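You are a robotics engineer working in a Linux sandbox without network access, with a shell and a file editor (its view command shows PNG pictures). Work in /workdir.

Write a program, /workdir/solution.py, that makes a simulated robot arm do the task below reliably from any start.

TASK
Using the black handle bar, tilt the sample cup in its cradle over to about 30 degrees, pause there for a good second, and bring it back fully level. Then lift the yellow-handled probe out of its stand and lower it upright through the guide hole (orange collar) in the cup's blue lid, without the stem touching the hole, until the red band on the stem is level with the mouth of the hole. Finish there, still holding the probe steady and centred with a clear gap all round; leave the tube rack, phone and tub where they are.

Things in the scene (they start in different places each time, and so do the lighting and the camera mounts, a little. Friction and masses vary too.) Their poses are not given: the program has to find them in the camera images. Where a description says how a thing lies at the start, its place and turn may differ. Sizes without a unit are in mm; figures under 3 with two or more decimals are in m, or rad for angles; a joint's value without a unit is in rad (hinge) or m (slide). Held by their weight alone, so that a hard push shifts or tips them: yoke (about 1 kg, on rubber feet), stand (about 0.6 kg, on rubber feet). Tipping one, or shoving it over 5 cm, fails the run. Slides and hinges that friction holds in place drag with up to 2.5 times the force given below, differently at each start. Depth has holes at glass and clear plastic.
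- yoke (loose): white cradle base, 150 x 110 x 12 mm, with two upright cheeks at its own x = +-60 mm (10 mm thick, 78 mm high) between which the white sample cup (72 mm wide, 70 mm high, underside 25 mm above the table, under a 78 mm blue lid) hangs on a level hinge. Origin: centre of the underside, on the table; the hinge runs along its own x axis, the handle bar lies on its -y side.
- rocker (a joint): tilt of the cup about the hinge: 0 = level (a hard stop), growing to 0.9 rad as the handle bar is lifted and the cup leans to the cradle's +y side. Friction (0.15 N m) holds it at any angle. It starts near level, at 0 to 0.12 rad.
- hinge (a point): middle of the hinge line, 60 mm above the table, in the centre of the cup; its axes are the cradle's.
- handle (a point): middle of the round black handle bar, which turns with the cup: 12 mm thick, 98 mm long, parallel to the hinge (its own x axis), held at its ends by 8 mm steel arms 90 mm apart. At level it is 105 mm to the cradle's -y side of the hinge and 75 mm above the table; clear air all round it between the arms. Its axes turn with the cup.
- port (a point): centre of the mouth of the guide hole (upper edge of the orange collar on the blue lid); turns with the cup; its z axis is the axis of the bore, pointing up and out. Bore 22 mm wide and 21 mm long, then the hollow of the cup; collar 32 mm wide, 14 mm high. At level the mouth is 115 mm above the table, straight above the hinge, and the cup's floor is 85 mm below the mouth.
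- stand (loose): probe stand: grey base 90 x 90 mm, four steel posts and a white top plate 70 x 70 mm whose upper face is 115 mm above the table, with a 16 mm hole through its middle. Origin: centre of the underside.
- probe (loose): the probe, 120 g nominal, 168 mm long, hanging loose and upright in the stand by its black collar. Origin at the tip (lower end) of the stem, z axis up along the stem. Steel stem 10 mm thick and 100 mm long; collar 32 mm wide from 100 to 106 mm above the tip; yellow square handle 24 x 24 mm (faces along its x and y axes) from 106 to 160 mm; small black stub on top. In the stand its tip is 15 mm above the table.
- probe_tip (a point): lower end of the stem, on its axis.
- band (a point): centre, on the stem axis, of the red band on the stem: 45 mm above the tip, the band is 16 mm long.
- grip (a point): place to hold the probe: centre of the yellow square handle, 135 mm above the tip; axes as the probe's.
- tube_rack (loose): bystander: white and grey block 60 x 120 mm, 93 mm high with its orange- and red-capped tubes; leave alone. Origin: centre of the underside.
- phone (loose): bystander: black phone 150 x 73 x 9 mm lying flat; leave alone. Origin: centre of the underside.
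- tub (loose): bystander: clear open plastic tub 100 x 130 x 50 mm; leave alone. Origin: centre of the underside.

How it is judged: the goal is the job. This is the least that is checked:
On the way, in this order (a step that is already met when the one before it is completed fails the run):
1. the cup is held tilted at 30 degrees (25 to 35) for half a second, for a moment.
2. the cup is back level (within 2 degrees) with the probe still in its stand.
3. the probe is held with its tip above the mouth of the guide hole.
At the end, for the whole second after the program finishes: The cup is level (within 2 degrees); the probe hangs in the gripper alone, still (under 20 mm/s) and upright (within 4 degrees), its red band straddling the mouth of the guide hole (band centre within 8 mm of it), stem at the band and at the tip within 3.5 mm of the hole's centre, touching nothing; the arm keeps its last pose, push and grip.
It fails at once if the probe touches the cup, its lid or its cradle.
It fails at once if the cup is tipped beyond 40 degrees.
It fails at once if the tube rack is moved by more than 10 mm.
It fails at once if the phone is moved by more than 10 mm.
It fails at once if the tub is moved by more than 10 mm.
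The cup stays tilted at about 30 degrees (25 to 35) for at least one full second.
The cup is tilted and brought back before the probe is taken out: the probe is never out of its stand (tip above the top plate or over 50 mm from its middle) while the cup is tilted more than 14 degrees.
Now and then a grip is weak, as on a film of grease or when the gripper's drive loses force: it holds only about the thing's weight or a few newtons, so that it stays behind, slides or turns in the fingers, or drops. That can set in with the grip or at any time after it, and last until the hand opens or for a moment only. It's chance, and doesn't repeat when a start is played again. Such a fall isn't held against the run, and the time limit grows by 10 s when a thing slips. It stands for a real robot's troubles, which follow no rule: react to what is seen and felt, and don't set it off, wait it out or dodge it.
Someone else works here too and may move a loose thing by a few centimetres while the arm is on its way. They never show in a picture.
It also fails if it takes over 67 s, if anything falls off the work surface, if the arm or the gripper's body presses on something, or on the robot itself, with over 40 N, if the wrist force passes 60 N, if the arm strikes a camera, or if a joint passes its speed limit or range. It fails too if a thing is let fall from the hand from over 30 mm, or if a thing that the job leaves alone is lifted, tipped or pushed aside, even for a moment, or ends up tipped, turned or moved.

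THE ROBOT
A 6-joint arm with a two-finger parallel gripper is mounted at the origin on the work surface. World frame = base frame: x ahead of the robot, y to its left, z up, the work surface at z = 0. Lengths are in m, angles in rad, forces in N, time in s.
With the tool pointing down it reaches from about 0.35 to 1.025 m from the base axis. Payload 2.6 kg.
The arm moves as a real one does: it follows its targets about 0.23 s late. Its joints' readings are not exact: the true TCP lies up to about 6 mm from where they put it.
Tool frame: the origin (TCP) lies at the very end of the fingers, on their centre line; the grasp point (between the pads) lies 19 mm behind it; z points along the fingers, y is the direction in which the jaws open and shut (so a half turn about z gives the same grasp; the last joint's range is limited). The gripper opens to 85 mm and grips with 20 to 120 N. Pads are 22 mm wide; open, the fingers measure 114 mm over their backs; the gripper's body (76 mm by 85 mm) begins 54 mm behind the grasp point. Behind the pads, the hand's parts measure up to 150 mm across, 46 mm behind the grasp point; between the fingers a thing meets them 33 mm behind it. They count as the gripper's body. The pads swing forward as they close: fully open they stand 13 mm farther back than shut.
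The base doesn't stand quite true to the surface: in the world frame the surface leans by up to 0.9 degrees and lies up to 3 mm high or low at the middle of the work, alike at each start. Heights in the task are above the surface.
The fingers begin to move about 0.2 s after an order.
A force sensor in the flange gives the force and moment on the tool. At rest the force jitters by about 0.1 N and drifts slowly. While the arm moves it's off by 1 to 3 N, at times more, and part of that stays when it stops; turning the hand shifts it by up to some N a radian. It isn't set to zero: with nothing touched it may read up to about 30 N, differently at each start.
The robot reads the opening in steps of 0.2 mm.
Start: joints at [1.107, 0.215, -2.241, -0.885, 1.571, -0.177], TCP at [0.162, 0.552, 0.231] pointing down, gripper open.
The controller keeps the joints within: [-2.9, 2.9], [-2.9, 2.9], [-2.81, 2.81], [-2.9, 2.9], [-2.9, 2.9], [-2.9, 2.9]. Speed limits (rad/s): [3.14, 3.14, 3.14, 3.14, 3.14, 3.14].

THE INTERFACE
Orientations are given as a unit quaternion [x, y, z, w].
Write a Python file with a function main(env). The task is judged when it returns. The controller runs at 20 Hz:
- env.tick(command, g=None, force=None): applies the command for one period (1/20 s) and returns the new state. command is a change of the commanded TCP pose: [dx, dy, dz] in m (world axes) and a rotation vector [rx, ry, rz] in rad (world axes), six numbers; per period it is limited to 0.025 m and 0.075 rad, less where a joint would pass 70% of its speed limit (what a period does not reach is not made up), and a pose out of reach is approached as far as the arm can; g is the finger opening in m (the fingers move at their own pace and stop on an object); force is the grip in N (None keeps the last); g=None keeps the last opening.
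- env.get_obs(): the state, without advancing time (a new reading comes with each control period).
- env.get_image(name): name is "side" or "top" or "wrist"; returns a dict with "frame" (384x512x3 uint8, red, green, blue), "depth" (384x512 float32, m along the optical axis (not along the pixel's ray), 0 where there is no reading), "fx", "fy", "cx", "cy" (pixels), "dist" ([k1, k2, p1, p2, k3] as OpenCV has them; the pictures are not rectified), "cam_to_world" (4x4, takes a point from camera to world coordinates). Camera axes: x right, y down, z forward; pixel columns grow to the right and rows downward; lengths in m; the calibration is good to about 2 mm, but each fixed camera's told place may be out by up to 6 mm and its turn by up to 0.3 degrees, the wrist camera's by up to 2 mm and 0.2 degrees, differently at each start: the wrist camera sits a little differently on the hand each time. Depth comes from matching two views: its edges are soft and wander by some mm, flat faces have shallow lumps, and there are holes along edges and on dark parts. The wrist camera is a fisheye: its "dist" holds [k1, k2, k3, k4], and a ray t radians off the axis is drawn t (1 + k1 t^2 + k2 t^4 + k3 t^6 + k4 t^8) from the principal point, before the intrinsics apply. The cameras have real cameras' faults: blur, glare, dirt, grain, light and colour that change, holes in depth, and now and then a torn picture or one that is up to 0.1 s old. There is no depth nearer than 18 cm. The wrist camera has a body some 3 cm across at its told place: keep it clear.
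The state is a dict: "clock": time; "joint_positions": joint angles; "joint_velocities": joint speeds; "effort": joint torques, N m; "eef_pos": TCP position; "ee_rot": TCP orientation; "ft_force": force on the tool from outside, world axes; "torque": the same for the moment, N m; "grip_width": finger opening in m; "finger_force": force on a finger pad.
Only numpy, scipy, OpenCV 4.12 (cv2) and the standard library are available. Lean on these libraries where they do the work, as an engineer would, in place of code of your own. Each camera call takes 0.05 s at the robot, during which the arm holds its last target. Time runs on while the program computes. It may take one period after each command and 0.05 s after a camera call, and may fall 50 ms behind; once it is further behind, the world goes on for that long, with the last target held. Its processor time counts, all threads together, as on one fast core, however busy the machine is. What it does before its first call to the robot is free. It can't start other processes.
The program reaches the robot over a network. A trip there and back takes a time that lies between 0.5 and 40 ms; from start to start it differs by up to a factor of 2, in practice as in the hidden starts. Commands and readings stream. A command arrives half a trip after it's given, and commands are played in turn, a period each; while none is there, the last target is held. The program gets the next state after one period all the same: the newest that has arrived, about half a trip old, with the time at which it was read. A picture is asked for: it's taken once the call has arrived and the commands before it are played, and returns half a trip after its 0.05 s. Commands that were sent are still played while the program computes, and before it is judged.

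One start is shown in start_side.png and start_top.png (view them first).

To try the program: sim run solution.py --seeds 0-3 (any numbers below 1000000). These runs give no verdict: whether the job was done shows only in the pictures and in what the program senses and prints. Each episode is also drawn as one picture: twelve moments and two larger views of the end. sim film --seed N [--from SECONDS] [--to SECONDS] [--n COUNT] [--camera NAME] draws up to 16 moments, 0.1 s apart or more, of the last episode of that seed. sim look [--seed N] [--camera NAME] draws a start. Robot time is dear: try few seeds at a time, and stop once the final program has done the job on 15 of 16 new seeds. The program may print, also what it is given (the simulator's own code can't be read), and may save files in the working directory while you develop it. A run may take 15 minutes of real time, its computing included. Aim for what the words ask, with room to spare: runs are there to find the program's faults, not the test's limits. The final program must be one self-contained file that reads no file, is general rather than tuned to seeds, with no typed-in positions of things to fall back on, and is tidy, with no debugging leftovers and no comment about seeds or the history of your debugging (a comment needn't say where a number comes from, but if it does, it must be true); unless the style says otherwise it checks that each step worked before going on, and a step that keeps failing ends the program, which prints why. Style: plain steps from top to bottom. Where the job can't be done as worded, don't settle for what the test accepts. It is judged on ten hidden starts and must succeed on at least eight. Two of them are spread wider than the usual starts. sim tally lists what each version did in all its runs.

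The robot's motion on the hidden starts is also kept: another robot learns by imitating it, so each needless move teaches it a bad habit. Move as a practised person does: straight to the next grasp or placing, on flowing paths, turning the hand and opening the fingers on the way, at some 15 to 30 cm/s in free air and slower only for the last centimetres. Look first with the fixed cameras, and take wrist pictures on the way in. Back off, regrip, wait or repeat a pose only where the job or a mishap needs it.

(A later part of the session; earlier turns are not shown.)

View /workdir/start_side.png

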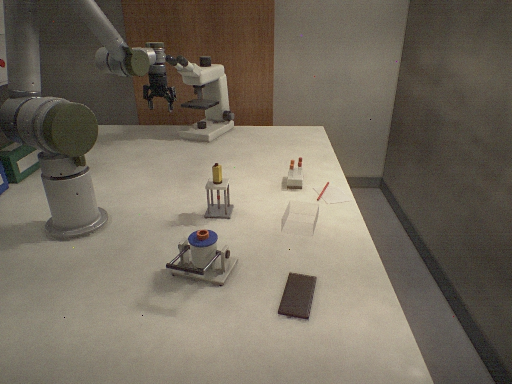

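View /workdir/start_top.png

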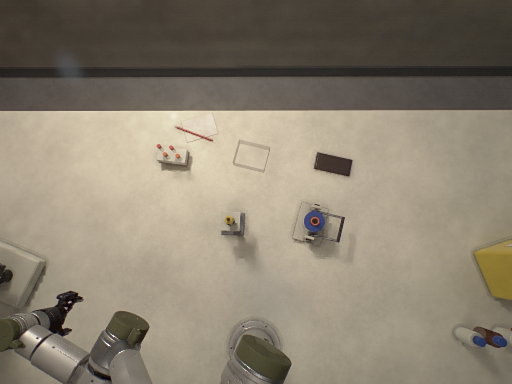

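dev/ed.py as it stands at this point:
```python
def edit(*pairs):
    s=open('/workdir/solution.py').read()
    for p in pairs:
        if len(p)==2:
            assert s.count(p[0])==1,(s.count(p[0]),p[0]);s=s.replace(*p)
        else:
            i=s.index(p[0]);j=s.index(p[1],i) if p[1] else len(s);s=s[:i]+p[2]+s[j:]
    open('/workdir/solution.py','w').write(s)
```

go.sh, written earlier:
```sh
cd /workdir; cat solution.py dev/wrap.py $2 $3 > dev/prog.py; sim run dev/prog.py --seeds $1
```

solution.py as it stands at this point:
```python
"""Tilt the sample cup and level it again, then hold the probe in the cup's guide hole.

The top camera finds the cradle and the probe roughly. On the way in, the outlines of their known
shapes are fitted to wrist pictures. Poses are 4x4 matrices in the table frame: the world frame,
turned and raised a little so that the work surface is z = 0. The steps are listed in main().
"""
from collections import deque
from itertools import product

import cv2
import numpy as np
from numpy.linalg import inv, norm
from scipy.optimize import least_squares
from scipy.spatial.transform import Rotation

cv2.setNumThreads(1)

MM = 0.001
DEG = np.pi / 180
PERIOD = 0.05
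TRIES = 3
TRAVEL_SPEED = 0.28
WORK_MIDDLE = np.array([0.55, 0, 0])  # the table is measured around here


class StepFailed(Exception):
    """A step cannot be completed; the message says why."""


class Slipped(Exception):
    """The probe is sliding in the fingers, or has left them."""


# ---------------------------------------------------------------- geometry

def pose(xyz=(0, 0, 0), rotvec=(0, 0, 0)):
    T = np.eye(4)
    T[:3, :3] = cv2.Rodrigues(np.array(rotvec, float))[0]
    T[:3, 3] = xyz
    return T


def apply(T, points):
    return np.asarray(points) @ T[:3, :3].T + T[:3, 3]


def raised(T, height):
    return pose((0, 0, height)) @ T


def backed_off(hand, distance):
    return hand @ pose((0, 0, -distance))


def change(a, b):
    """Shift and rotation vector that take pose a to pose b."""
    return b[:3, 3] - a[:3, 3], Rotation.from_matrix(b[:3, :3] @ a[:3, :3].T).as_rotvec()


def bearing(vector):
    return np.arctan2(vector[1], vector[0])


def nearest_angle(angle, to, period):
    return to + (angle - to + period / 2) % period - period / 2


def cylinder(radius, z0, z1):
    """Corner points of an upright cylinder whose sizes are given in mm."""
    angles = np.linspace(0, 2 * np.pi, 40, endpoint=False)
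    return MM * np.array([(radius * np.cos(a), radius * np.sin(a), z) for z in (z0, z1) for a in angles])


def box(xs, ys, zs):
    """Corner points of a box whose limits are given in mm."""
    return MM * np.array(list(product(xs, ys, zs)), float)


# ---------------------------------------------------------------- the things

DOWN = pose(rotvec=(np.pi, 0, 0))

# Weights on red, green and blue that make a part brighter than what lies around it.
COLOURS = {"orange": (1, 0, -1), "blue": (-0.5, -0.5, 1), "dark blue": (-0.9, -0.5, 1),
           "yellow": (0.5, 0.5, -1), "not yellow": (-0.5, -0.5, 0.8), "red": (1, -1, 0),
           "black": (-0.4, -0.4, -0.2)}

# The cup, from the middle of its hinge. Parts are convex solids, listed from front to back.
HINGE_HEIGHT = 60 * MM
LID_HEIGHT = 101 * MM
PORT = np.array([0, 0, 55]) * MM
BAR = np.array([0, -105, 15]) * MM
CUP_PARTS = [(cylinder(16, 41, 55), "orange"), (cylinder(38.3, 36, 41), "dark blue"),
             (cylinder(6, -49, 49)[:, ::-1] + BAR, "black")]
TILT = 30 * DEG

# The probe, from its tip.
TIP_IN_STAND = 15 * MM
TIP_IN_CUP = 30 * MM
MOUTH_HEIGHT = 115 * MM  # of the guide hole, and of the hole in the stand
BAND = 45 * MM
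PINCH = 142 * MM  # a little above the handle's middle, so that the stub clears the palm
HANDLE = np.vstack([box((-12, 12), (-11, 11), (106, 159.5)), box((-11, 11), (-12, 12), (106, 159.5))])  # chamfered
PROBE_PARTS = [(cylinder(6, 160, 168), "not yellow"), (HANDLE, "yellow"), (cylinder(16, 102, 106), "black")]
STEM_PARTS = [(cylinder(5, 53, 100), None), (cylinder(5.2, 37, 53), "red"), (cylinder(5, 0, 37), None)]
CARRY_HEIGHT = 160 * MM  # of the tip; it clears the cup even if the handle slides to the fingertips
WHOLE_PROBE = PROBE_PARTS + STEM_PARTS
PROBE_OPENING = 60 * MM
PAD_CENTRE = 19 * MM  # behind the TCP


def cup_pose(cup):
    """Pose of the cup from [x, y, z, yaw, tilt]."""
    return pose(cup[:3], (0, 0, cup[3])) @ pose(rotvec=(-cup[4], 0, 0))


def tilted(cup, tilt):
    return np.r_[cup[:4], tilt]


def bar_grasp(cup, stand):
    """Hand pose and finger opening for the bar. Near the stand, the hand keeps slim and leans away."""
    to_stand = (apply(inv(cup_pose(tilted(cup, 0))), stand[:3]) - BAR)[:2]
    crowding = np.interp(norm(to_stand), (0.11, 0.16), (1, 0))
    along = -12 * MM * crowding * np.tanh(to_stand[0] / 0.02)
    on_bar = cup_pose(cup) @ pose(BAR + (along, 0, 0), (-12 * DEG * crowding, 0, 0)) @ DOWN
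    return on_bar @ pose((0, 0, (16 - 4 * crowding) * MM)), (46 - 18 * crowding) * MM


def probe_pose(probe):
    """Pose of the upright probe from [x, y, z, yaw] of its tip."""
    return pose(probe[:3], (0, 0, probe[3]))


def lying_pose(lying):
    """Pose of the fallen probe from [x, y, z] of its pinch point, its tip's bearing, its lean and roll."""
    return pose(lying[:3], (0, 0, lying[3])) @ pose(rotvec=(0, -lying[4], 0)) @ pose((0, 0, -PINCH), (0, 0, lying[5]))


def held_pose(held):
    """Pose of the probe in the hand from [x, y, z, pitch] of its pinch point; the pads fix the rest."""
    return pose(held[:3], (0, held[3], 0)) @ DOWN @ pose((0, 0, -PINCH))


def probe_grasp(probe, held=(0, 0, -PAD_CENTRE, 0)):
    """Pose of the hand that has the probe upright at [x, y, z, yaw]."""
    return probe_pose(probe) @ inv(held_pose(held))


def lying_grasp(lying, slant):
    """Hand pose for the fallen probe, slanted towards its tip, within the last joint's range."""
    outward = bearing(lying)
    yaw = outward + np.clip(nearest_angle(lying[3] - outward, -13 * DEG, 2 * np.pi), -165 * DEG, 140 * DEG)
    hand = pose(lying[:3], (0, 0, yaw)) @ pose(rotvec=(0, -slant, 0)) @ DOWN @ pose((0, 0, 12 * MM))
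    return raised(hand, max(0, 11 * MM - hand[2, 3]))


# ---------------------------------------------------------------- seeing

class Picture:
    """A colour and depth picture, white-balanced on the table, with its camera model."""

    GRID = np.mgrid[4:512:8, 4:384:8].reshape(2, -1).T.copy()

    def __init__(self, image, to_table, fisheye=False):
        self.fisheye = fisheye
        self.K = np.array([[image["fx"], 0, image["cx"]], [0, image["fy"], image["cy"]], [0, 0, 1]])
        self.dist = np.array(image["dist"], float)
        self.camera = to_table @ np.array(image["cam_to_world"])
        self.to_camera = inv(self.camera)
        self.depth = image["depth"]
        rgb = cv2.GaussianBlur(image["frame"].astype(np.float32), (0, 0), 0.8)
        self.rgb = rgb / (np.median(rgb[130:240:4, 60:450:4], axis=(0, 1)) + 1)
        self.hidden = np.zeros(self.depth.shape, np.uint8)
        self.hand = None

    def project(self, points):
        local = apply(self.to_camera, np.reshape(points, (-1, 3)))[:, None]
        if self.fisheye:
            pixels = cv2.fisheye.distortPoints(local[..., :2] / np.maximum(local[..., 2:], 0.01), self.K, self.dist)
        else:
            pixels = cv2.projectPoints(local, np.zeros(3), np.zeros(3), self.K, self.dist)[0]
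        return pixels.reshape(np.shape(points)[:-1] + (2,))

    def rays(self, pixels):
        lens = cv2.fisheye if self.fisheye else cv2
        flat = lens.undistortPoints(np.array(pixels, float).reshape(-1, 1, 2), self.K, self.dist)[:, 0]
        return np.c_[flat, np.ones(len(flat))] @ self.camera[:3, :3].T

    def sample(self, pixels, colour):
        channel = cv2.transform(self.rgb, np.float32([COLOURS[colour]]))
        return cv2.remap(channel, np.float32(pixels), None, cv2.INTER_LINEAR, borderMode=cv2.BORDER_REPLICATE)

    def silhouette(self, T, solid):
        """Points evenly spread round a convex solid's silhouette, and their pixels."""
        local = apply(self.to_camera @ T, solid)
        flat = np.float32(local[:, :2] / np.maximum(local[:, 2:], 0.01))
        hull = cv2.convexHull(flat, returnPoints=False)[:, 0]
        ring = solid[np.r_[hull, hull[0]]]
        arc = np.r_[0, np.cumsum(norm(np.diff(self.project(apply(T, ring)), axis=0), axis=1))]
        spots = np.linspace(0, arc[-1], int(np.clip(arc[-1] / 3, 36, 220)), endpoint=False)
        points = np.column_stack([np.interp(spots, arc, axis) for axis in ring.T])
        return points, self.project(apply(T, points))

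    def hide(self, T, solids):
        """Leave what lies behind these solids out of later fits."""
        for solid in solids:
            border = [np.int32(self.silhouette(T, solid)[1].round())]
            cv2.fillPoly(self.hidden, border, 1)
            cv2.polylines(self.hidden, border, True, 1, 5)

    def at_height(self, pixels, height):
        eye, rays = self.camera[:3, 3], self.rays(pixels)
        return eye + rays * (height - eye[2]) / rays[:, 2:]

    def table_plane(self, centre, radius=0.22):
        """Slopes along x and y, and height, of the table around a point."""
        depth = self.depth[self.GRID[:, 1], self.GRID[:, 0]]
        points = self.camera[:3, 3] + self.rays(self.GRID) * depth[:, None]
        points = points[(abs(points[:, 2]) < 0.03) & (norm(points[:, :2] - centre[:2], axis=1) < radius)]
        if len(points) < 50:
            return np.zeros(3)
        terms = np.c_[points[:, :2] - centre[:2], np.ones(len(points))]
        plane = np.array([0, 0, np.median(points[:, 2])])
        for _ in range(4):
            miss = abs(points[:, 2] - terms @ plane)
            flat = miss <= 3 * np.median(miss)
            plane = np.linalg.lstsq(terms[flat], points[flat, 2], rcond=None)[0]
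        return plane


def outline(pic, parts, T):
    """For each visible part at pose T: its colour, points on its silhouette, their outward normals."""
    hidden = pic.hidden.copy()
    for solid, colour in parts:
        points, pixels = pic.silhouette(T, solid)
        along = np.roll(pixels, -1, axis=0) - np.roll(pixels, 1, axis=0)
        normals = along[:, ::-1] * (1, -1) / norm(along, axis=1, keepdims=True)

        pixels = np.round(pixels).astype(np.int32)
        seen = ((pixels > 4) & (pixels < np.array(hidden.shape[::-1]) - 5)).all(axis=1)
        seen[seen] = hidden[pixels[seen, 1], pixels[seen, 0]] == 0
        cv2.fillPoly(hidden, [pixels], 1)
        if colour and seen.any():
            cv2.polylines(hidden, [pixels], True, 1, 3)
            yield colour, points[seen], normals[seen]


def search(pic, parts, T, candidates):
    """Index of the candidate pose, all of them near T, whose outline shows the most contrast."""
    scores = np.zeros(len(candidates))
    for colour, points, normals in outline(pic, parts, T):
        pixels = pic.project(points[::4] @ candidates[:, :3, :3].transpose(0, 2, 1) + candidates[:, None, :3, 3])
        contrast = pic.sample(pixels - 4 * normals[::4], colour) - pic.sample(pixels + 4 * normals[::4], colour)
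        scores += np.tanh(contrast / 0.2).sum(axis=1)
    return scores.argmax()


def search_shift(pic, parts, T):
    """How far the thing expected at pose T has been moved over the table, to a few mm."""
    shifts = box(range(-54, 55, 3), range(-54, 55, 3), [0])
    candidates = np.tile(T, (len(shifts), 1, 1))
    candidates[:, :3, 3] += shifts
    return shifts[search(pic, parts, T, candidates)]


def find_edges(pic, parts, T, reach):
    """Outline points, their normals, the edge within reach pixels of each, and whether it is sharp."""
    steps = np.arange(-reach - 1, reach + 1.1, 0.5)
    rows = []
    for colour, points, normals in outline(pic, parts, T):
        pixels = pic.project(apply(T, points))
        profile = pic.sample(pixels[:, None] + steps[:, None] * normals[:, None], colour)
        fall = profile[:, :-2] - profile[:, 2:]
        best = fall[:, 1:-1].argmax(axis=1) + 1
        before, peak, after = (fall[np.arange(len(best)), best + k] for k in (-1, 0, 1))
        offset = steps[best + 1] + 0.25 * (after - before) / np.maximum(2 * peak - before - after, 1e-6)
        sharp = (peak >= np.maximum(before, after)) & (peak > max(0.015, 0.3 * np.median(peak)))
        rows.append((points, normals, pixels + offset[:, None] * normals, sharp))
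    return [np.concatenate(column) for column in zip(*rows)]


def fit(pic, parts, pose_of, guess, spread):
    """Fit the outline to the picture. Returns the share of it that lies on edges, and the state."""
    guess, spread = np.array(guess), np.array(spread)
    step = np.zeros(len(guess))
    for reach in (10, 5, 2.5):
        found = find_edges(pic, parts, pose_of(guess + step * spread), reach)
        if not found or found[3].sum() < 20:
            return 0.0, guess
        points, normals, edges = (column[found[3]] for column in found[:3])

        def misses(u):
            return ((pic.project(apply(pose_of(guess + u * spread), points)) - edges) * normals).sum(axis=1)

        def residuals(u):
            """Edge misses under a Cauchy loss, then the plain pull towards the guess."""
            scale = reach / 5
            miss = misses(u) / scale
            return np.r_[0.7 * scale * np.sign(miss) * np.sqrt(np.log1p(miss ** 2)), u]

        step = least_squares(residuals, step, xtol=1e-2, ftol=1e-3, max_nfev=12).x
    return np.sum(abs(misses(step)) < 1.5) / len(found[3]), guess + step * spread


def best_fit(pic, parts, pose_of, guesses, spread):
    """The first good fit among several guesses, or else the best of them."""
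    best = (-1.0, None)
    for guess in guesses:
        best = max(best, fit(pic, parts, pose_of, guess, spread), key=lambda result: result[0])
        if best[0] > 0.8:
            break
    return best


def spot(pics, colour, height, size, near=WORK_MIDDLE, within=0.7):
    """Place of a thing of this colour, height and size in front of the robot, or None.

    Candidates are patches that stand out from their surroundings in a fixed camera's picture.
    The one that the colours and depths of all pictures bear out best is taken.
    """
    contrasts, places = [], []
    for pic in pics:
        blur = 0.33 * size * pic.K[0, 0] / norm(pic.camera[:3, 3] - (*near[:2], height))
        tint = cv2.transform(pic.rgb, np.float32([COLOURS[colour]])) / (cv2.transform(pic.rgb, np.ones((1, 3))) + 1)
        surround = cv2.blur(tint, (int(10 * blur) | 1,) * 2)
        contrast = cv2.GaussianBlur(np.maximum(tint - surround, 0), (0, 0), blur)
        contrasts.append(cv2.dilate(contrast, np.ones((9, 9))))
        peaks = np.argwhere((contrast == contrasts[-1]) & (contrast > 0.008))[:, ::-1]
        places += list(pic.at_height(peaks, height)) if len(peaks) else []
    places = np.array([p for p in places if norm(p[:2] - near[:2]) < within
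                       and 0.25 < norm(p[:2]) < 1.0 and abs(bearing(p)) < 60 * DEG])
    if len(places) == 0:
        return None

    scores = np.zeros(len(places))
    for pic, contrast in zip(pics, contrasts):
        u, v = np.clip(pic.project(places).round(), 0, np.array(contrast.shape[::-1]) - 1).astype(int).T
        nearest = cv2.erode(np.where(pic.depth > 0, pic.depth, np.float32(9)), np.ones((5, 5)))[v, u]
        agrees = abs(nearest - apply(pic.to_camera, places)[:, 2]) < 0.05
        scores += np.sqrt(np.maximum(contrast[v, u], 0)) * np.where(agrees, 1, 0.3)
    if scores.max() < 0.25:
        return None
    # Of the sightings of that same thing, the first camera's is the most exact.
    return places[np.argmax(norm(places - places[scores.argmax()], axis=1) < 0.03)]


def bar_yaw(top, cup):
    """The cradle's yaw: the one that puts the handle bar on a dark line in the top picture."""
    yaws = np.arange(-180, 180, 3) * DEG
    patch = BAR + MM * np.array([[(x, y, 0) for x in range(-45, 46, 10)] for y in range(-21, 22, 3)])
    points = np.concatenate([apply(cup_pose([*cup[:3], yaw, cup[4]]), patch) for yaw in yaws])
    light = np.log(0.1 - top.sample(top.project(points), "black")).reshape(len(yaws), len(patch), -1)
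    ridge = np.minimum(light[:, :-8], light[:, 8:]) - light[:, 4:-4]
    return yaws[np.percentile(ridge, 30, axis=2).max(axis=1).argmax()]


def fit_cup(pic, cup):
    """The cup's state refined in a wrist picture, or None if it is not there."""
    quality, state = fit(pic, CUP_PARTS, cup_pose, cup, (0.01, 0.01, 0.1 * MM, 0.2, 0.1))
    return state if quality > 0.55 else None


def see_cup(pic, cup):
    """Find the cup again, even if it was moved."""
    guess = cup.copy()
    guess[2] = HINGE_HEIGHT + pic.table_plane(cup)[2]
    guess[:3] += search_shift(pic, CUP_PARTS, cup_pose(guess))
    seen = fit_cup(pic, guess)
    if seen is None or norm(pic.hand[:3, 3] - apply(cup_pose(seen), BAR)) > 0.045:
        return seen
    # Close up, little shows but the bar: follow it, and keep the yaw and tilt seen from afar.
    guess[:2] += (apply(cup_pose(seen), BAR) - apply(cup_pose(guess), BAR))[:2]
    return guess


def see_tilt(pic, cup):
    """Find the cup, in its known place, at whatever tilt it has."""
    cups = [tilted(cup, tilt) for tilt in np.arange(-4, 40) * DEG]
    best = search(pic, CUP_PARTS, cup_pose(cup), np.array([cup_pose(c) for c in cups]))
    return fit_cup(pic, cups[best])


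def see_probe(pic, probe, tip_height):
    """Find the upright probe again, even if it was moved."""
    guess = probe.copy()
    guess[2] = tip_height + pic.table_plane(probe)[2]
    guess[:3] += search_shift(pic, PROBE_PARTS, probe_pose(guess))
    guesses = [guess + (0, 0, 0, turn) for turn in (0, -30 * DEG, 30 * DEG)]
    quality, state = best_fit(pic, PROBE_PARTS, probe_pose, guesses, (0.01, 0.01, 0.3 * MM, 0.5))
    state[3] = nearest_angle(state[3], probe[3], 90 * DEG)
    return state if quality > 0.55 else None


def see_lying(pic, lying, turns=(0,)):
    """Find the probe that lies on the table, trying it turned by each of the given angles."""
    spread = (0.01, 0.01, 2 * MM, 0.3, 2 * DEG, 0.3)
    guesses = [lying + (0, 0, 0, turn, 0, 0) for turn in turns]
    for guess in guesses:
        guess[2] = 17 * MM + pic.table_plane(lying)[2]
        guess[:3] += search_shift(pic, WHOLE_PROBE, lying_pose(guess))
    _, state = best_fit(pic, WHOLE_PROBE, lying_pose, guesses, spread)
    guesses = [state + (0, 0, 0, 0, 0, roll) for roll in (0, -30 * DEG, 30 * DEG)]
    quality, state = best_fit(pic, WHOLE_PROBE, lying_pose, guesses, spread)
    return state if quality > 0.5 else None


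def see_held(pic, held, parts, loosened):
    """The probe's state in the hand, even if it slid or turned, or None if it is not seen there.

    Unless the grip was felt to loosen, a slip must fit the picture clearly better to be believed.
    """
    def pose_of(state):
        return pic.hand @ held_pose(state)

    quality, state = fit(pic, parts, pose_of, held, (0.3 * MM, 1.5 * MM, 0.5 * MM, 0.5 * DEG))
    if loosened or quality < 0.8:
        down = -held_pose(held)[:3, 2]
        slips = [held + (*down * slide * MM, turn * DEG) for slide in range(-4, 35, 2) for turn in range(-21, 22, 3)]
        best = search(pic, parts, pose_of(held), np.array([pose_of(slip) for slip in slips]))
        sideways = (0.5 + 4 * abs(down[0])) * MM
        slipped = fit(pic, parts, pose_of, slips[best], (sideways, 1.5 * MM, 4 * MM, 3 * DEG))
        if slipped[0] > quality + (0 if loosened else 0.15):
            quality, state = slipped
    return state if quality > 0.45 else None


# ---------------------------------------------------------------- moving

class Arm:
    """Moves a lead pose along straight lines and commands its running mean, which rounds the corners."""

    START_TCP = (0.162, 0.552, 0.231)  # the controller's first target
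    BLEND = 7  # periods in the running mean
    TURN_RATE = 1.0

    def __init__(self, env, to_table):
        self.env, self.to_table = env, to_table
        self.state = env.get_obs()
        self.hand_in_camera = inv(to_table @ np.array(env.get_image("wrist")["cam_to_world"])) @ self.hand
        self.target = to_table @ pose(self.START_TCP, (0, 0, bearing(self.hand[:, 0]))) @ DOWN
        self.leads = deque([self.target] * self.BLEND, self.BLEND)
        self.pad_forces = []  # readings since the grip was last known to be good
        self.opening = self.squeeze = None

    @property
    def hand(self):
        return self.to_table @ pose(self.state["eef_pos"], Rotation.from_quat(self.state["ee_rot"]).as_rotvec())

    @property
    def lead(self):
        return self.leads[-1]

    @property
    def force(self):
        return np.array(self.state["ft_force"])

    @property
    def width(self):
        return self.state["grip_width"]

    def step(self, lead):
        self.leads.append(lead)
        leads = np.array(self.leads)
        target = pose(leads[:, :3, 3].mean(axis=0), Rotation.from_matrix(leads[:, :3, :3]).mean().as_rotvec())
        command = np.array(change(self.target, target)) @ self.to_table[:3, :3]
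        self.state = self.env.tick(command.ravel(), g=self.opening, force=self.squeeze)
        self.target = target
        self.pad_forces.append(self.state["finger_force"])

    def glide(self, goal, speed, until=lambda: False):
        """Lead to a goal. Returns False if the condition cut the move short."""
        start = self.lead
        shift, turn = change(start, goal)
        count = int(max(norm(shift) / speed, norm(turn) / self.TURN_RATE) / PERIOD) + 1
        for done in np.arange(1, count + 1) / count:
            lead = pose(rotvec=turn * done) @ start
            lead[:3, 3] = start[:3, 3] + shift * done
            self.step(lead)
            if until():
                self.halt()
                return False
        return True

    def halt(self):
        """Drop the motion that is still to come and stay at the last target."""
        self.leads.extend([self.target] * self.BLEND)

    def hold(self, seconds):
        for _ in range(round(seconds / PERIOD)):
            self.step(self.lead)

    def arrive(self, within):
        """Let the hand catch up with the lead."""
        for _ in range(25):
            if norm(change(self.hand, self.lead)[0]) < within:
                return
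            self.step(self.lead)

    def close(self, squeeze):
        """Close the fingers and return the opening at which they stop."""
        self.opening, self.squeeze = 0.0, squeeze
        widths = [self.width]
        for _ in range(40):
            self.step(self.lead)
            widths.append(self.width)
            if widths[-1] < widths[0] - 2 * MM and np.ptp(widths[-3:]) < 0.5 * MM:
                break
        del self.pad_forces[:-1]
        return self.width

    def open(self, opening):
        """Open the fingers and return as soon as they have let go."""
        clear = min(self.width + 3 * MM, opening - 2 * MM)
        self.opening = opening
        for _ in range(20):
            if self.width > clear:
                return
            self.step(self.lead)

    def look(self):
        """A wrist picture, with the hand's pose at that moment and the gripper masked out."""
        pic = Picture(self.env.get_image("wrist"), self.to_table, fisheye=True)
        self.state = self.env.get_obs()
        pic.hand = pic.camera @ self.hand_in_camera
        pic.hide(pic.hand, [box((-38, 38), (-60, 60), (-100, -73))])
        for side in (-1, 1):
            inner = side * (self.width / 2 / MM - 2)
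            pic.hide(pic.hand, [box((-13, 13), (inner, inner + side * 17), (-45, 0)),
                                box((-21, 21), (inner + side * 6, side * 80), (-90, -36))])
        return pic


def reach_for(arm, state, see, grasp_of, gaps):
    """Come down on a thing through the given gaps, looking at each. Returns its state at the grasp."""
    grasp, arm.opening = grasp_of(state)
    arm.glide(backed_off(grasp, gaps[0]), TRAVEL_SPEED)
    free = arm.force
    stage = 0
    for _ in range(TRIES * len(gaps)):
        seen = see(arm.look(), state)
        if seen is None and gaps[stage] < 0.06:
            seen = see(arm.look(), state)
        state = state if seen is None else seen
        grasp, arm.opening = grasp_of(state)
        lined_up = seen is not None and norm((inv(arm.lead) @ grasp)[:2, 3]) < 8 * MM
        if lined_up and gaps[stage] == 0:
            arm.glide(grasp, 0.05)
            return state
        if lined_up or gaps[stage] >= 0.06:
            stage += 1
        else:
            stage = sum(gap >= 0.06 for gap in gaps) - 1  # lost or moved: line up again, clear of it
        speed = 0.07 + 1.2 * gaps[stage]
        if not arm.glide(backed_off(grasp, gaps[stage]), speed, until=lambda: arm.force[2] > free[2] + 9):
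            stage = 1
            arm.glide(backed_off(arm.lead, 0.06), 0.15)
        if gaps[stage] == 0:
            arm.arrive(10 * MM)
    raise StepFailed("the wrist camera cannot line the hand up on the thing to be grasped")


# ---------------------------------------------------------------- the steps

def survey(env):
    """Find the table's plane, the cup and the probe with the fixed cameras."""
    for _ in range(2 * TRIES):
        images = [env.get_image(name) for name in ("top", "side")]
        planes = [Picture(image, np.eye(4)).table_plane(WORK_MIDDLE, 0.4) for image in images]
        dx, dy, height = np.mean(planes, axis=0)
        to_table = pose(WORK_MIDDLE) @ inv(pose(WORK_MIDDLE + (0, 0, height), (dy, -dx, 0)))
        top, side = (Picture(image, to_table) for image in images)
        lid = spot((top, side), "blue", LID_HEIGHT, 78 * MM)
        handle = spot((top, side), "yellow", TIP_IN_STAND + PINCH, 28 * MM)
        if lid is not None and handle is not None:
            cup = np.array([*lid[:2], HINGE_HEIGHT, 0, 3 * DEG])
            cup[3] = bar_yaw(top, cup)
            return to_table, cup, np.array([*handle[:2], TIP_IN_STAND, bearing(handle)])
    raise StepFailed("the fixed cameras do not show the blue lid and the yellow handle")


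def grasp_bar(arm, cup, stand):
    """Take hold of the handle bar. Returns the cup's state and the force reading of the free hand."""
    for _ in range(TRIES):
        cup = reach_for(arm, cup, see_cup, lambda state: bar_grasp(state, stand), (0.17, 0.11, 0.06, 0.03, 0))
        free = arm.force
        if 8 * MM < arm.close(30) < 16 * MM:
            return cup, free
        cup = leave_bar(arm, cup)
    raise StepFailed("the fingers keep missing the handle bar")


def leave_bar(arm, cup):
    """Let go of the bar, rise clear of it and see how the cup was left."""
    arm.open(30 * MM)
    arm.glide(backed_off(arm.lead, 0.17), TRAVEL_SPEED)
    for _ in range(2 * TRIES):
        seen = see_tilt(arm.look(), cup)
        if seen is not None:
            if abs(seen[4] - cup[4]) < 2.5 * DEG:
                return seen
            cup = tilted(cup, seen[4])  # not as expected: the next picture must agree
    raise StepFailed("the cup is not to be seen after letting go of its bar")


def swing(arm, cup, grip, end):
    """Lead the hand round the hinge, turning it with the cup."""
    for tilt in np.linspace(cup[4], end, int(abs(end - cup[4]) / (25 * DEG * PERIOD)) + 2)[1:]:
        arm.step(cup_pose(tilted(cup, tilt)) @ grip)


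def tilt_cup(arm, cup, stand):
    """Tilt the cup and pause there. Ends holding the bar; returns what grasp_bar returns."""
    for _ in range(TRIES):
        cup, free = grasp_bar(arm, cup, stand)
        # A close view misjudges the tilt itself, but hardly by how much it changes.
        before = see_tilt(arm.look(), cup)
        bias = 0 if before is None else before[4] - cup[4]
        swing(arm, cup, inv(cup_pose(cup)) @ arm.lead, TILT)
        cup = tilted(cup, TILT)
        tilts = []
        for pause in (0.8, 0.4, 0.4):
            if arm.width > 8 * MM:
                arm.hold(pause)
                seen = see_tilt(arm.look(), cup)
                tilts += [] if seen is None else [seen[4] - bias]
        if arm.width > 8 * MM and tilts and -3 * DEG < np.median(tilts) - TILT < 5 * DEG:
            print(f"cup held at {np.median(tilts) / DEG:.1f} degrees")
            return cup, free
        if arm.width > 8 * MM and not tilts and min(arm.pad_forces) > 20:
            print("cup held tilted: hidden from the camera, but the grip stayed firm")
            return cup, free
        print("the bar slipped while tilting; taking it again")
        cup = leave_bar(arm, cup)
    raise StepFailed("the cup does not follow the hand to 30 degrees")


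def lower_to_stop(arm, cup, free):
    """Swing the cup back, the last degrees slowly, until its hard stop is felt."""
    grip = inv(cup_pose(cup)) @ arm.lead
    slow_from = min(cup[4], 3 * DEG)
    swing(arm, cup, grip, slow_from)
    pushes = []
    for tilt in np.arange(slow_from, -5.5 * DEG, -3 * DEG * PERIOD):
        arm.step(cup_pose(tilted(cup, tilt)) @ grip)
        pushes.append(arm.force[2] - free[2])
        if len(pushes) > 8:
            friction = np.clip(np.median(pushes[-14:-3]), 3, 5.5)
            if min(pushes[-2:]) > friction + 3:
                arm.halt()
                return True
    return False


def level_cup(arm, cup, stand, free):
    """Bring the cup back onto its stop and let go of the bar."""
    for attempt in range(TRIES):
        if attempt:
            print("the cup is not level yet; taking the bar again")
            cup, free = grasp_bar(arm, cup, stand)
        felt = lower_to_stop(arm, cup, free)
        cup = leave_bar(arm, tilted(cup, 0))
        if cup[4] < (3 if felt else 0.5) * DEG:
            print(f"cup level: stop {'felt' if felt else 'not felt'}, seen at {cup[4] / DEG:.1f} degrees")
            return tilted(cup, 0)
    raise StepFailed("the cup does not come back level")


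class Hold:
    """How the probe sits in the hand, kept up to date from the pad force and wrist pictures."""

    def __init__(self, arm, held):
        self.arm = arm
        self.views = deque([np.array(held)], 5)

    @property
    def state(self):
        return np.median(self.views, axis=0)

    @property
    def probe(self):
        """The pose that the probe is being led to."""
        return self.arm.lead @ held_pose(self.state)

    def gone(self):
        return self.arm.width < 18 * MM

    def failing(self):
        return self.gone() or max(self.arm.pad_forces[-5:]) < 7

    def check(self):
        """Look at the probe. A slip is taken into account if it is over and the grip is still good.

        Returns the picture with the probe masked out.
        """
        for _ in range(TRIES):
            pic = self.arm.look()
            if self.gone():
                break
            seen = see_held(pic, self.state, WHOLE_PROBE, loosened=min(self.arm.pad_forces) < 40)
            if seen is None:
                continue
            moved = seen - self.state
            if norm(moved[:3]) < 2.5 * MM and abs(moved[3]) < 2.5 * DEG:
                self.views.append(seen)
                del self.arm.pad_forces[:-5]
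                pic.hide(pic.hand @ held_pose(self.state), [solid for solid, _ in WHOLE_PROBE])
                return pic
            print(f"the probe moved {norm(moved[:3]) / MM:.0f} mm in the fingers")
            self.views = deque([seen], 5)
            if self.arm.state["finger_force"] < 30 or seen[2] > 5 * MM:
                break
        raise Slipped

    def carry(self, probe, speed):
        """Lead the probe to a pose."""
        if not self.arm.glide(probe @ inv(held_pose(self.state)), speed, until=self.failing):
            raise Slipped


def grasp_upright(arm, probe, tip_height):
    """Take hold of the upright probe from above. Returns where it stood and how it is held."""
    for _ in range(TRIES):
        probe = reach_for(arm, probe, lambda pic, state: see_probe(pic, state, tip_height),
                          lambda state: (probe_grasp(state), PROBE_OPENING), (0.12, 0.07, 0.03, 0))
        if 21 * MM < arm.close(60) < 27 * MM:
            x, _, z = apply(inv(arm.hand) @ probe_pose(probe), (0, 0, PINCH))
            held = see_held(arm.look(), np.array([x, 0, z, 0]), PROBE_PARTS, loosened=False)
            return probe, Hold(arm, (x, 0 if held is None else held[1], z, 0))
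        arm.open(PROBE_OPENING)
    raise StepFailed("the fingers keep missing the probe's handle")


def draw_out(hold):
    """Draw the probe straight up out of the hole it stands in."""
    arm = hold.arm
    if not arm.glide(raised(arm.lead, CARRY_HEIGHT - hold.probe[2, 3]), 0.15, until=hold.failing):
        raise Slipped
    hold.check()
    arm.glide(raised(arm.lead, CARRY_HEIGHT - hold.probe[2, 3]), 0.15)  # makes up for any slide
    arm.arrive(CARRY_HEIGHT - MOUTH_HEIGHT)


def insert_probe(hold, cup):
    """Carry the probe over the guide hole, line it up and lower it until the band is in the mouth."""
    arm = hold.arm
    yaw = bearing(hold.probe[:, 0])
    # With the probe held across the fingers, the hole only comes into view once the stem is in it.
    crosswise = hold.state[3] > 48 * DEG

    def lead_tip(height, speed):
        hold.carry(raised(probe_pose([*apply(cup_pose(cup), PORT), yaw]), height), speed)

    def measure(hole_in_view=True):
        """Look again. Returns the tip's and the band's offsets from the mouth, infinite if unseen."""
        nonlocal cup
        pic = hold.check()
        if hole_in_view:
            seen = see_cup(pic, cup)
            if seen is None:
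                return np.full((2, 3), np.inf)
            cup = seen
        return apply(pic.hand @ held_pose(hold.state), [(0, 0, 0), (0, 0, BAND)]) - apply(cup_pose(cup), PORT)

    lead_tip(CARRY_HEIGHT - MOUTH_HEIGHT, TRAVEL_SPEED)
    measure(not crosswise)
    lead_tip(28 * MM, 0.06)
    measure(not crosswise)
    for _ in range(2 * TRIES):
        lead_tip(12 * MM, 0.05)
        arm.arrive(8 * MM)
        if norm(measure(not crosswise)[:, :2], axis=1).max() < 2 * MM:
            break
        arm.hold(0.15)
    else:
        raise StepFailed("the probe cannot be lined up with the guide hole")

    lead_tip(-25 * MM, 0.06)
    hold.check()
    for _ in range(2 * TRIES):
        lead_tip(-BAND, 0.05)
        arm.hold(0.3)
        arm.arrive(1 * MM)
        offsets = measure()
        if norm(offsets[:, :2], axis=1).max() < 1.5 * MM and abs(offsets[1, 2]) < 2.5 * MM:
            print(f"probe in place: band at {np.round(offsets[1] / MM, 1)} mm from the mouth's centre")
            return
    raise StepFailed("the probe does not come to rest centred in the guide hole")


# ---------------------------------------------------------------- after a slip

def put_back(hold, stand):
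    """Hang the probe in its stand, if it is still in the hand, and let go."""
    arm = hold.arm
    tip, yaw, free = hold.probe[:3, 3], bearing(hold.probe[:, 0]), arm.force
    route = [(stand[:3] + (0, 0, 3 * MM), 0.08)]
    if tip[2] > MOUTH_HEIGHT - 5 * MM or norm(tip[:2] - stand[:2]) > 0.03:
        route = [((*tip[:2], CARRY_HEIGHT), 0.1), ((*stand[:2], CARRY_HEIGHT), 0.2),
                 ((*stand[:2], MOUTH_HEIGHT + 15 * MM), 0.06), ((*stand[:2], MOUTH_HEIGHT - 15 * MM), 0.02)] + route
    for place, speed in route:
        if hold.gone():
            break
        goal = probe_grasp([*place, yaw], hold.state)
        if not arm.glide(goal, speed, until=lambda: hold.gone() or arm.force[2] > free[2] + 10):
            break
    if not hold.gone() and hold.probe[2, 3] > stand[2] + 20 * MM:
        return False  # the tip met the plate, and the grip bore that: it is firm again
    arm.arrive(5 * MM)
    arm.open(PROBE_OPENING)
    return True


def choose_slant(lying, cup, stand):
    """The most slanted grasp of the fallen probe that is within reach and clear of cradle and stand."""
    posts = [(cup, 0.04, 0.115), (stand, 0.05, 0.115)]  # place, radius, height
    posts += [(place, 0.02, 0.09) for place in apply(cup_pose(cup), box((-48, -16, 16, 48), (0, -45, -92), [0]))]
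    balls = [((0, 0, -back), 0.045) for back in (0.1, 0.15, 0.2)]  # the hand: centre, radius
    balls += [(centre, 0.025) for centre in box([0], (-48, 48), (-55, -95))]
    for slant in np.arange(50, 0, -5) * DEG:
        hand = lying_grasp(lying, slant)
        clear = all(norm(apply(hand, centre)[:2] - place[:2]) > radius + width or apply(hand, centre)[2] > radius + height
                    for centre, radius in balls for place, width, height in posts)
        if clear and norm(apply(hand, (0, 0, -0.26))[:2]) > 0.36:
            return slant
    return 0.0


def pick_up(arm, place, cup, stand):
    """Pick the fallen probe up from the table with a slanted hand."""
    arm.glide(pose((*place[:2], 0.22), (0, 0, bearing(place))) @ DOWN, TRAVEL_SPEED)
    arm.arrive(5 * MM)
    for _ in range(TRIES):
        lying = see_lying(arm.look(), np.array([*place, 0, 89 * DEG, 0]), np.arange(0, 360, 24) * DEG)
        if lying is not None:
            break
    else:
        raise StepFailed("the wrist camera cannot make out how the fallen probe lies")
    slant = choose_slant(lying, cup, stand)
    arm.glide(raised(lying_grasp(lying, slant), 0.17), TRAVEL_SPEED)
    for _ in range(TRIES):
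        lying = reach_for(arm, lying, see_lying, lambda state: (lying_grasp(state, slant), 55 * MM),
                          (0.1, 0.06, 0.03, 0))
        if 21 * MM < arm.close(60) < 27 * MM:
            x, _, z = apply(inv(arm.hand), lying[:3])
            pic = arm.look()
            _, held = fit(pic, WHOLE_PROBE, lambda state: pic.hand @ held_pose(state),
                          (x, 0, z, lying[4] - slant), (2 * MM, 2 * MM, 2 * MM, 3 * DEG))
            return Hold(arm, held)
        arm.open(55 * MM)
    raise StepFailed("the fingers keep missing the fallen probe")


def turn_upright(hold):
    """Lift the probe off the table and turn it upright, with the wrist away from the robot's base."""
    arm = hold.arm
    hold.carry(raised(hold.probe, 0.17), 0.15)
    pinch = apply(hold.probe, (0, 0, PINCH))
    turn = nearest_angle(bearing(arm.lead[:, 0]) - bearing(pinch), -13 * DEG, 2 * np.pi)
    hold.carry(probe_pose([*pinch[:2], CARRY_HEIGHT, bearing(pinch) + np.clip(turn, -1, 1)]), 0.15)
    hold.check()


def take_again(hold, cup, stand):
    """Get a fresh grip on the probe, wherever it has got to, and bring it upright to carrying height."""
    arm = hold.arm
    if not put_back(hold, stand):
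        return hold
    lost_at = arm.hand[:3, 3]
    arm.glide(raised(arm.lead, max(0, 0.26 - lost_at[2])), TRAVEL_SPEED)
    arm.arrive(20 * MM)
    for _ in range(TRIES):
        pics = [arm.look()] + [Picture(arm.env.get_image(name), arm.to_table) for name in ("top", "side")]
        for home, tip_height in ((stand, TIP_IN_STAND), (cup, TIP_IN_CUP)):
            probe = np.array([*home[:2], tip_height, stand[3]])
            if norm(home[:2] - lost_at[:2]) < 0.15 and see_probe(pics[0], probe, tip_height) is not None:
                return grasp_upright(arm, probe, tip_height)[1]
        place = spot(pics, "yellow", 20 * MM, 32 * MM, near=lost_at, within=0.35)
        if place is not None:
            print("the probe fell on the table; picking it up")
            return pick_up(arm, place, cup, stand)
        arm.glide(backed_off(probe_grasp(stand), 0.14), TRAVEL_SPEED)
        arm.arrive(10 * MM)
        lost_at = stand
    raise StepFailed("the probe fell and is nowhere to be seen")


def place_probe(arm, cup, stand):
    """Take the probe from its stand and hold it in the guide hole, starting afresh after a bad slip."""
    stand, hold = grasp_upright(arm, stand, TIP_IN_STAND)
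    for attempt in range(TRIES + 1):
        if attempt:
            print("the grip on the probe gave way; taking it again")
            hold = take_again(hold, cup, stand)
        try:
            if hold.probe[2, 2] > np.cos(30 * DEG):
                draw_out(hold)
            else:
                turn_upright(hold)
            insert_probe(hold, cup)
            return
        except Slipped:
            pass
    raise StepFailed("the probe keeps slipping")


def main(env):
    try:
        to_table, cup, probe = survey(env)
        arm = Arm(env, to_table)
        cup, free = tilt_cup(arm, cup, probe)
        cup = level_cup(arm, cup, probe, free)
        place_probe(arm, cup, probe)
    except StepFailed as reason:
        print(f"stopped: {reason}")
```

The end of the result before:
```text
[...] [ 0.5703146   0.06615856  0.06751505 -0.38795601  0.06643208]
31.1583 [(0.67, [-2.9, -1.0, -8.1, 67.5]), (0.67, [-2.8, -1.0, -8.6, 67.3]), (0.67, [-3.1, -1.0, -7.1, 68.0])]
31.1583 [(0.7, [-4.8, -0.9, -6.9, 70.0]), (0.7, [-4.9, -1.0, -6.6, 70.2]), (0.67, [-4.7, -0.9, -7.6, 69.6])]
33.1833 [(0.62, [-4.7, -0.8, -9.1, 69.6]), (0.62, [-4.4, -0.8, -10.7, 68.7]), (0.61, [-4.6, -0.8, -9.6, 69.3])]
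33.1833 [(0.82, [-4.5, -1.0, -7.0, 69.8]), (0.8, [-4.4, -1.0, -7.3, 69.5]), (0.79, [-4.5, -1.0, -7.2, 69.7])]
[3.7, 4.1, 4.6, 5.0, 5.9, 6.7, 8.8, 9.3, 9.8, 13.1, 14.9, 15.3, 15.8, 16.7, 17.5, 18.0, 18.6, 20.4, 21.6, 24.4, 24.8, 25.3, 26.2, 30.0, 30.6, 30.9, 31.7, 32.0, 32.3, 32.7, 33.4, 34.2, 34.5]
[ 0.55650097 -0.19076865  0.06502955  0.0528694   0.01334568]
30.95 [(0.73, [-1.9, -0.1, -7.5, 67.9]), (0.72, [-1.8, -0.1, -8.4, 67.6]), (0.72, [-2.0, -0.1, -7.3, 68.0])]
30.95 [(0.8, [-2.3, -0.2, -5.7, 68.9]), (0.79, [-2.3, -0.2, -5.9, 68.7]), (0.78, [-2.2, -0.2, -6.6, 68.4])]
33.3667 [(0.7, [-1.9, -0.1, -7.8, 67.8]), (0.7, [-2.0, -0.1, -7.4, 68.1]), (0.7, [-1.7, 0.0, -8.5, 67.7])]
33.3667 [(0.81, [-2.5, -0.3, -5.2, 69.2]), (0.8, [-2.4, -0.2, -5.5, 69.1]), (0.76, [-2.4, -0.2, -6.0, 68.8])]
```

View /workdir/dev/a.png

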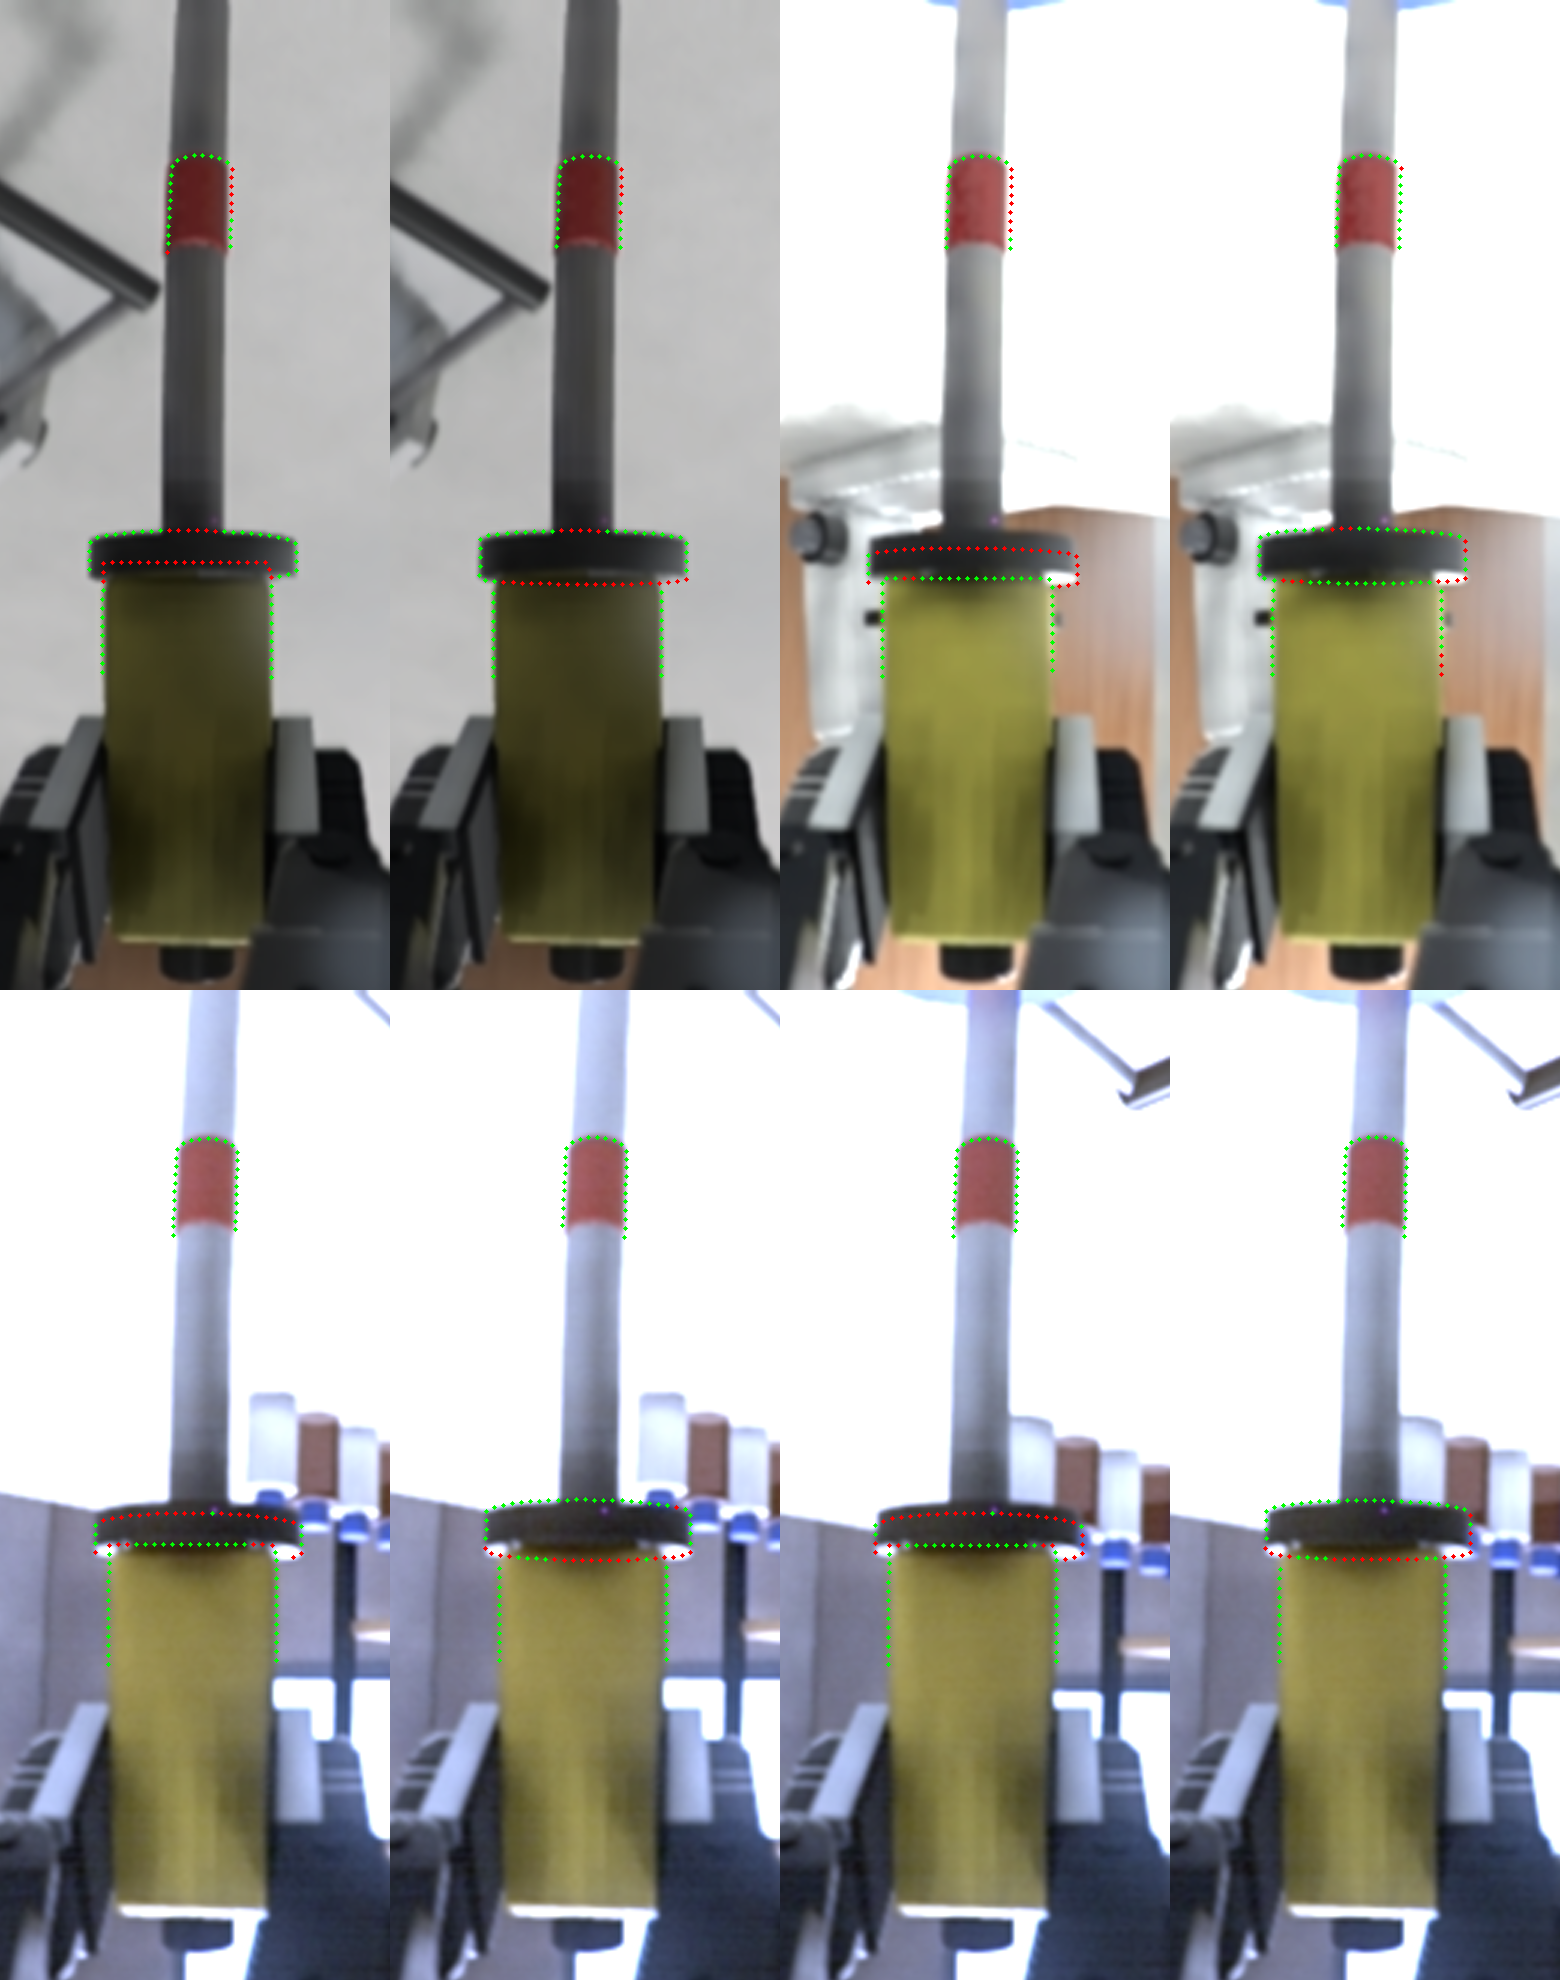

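```bash
cd /workdir/dev; python3 - <<'E'
from ed import edit
edit(('WHOLE_PROBE = PROBE_PARTS + STEM_PARTS\n',''),
('CARRY_HEIGHT = 160','''WHOLE_PROBE = PROBE_PARTS + STEM_PARTS
PROBE_SIDE_ON = [(cylinder(16, 100, 106), "black"), (HANDLE, "yellow")] + STEM_PARTS
LYING_LEAN, LYING_HEIGHT = 94 * DEG, 13.5 * MM  # resting on its collar and the end of its handle
CARRY_HEIGHT = 160'''),
('    spread = (0.01, 0.01, 2 * MM, 0.3, 2','\n\ndef see_held','''    spread = (0.01, 0.01, 1 * MM, 0.3, 0.5 * DEG, 0.1)
    guesses = [lying + (0, 0, 0, turn, 0, 0) for turn in turns]
    for guess in guesses:
        guess[:3] += search_shift(pic, PROBE_SIDE_ON, lying_pose(guess))
    quality, state = best_fit(pic, PROBE_SIDE_ON, lying_pose, guesses, spread)
    state[[2, 4]] = lying[[2, 4]]
    return state if quality > 0.45 else None
'''),
('        lying = see_lying(arm.look(), np.array([*place, 0, 89 * DEG, 0]), np.arange(0, 360, 24) * DEG)\n','''        pic = arm.look()
        guess = np.array([*place[:2], LYING_HEIGHT + pic.table_plane(place)[2], 0, LYING_LEAN, 0])
        lying = see_lying(pic, guess, np.arange(0, 360, 15) * DEG)
'''),
('fit(pic, WHOLE_PROBE, lambda','fit(pic, PROBE_SIDE_ON, lambda'),('2 * MM, 2 * MM, 3 * DEG))\n            return Hold','2 * MM, 2 * MM, 1 * DEG))\n            return Hold'),
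('            seen = see_held(pic, self.state, WHOLE_PROBE,','            parts = PROBE_SIDE_ON if self.state[3] > 55 * DEG else WHOLE_PROBE\n            seen = see_held(pic, self.state, parts,'),
('def see_tilt','def see_tilt','''def see_cup_side_on(pic, cup):
    """Refine the level cup's place from a low view, in which only the lid and collar may show."""
    for _ in range(2):
        quality, cup = fit(pic, CUP_PARTS, cup_pose, cup, (3 * MM, 3 * MM, 3 * MM, 0.01, 0.005))
    return cup if quality > 0.4 else None


'''),
('            seen = see_cup(pic, cup)\n            if seen is None:\n                return np.full','            seen = see_cup_side_on(pic, cup) if crosswise else see_cup(pic, cup)\n            if seen is None:\n                return np.full'),
('def turn_upright','\n\ndef take_again','''def turn_upright(hold, cup):
    """Lift the probe off the table and turn it upright. Returns the cup, found again on the way."""
    arm = hold.arm
    hold.carry(raised(hold.probe, 0.2), 0.18)
    turn = nearest_angle(bearing(arm.lead[:, 0]) - bearing(arm.lead[:, 3]), -13 * DEG, 2 * np.pi)
    yaw = bearing(cup) + np.clip(turn, -1, 1)  # this puts the wrist beyond the cup, within reach
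    lookout = pose((*cup[:2], 0.27), (0, 0, yaw)) @ pose((-0.04, -0.06, 0)) @ DOWN
    hold.carry(lookout @ held_pose(hold.state), 0.2)
    arm.arrive(10 * MM)
    for _ in range(TRIES):
        seen = see_cup(hold.check(), cup)
        if seen is not None:
            hold.carry(probe_pose([*seen[:2], CARRY_HEIGHT, yaw]), 0.2)
            return tilted(seen, 0)
    raise StepFailed("the cup is not to be seen where it stood")
'''),
('                turn_upright(hold)','                cup = turn_upright(hold, cup)'))
E
cd ..; rm dev/run_*; sh dev/go.sh 120; sh dev/go.sh 100-101 dev/drop.py dev/w.py; sh dev/go.sh 104-105 dev/drop.py dev/w.py
```

```text
seed 120: ran (21.73 s, 0.12 s of it while the program computed)
  peaks (forces smoothed over 0.04 s; joint_speed as a share of its limit): {'wrist_N': 14.88, 'joint_speed': 0.31}
  printed:
    8.31 cup held at 32.4 degrees
    12.14 cup level: stop felt, seen at 0.3 degrees
    16.29 the probe moved 3 mm in the fingers
    20.18 probe in place: band at [ 0.6 -0.2  1.2] mm from the mouth's centre
    dev/run_124669.pkl
seed 120 drawn, picture: /workdir/pics/film_56_120.png
1 run
seed 100: stopped at 25.80 s: the force at the wrist passed 60 N (25.8 s, 0.55 s of it while the program computed)
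  peaks (forces smoothed over 0.04 s; joint_speed as a share of its limit): {'wrist_N': 60.39, 'joint_speed': 0.32}
  printed:
    8.66 cup held at 30.3 degrees
    12.70 cup level: stop felt, seen at -0.4 degrees
    18.87 the grip on the probe gave way; taking it again
    20.12 the probe fell on the table; picking it up
    dev/run_124292.pkl
seed 101: ran (42.58 s, 0.75 s of it while the program computed)
  peaks (forces smoothed over 0.04 s; joint_speed as a share of its limit): {'wrist_N': 9.82, 'joint_speed': 0.62}
  printed:
    9.69 cup held at 30.4 degrees
    13.28 cup level: stop felt, seen at 0.1 degrees
    19.80 the grip on the probe gave way; taking it again
    20.84 the probe fell on the table; picking it up
    41.03 probe in place: band at [ 0.3 -0.7  0.4] mm from the mouth's centre
    dev/run_121931.pkl
seed 100 drawn, picture: /workdir/pics/film_58_100.png
seed 101 drawn, picture: /workdir/pics/film_58_101.png
2 run
seed 104: ran (64.28 s, 0.58 s of it while the program computed)
  peaks (forces smoothed over 0.04 s; joint_speed as a share of its limit): {'wrist_N': 20.39, 'joint_speed': 0.47}
  printed:
    7.91 cup held at 30.4 degrees
    11.80 cup level: stop felt, seen at -0.1 degrees
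    17.52 the grip on the probe gave way; taking it again
    18.71 the probe fell on the table; picking it up
    31.02 the grip on the probe gave way; taking it again
    35.00 the probe moved 14 mm in the fingers
    35.00 the grip on the probe gave way; taking it again
    41.52 the probe fell on the table; picking it up
    51.89 the probe moved 9 mm in the fingers
    62.70 stopped: the probe cannot be lined up with the guide hole
    dev/run_122686.pkl
seed 105: stopped at 32.23 s: the force at the wrist passed 60 N (32.23 s, 0.47 s of it while the program computed)
  peaks (forces smoothed over 0.04 s; joint_speed as a share of its limit): {'wrist_N': 61.14, 'joint_speed': 0.5}; upsets: ['yoke was moved 29 mm at 3.2 s']
  printed:
    8.46 cup held at 30.9 degrees
    12.25 cup level: stop felt, seen at 0.7 degrees
    18.27 the grip on the probe gave way; taking it again
    19.24 the probe fell on the table; picking it up
    dev/run_122023.pkl
seed 104 drawn, picture: /workdir/pics/film_60_104.png
seed 105 drawn, picture: /workdir/pics/film_60_105.png
2 run
```

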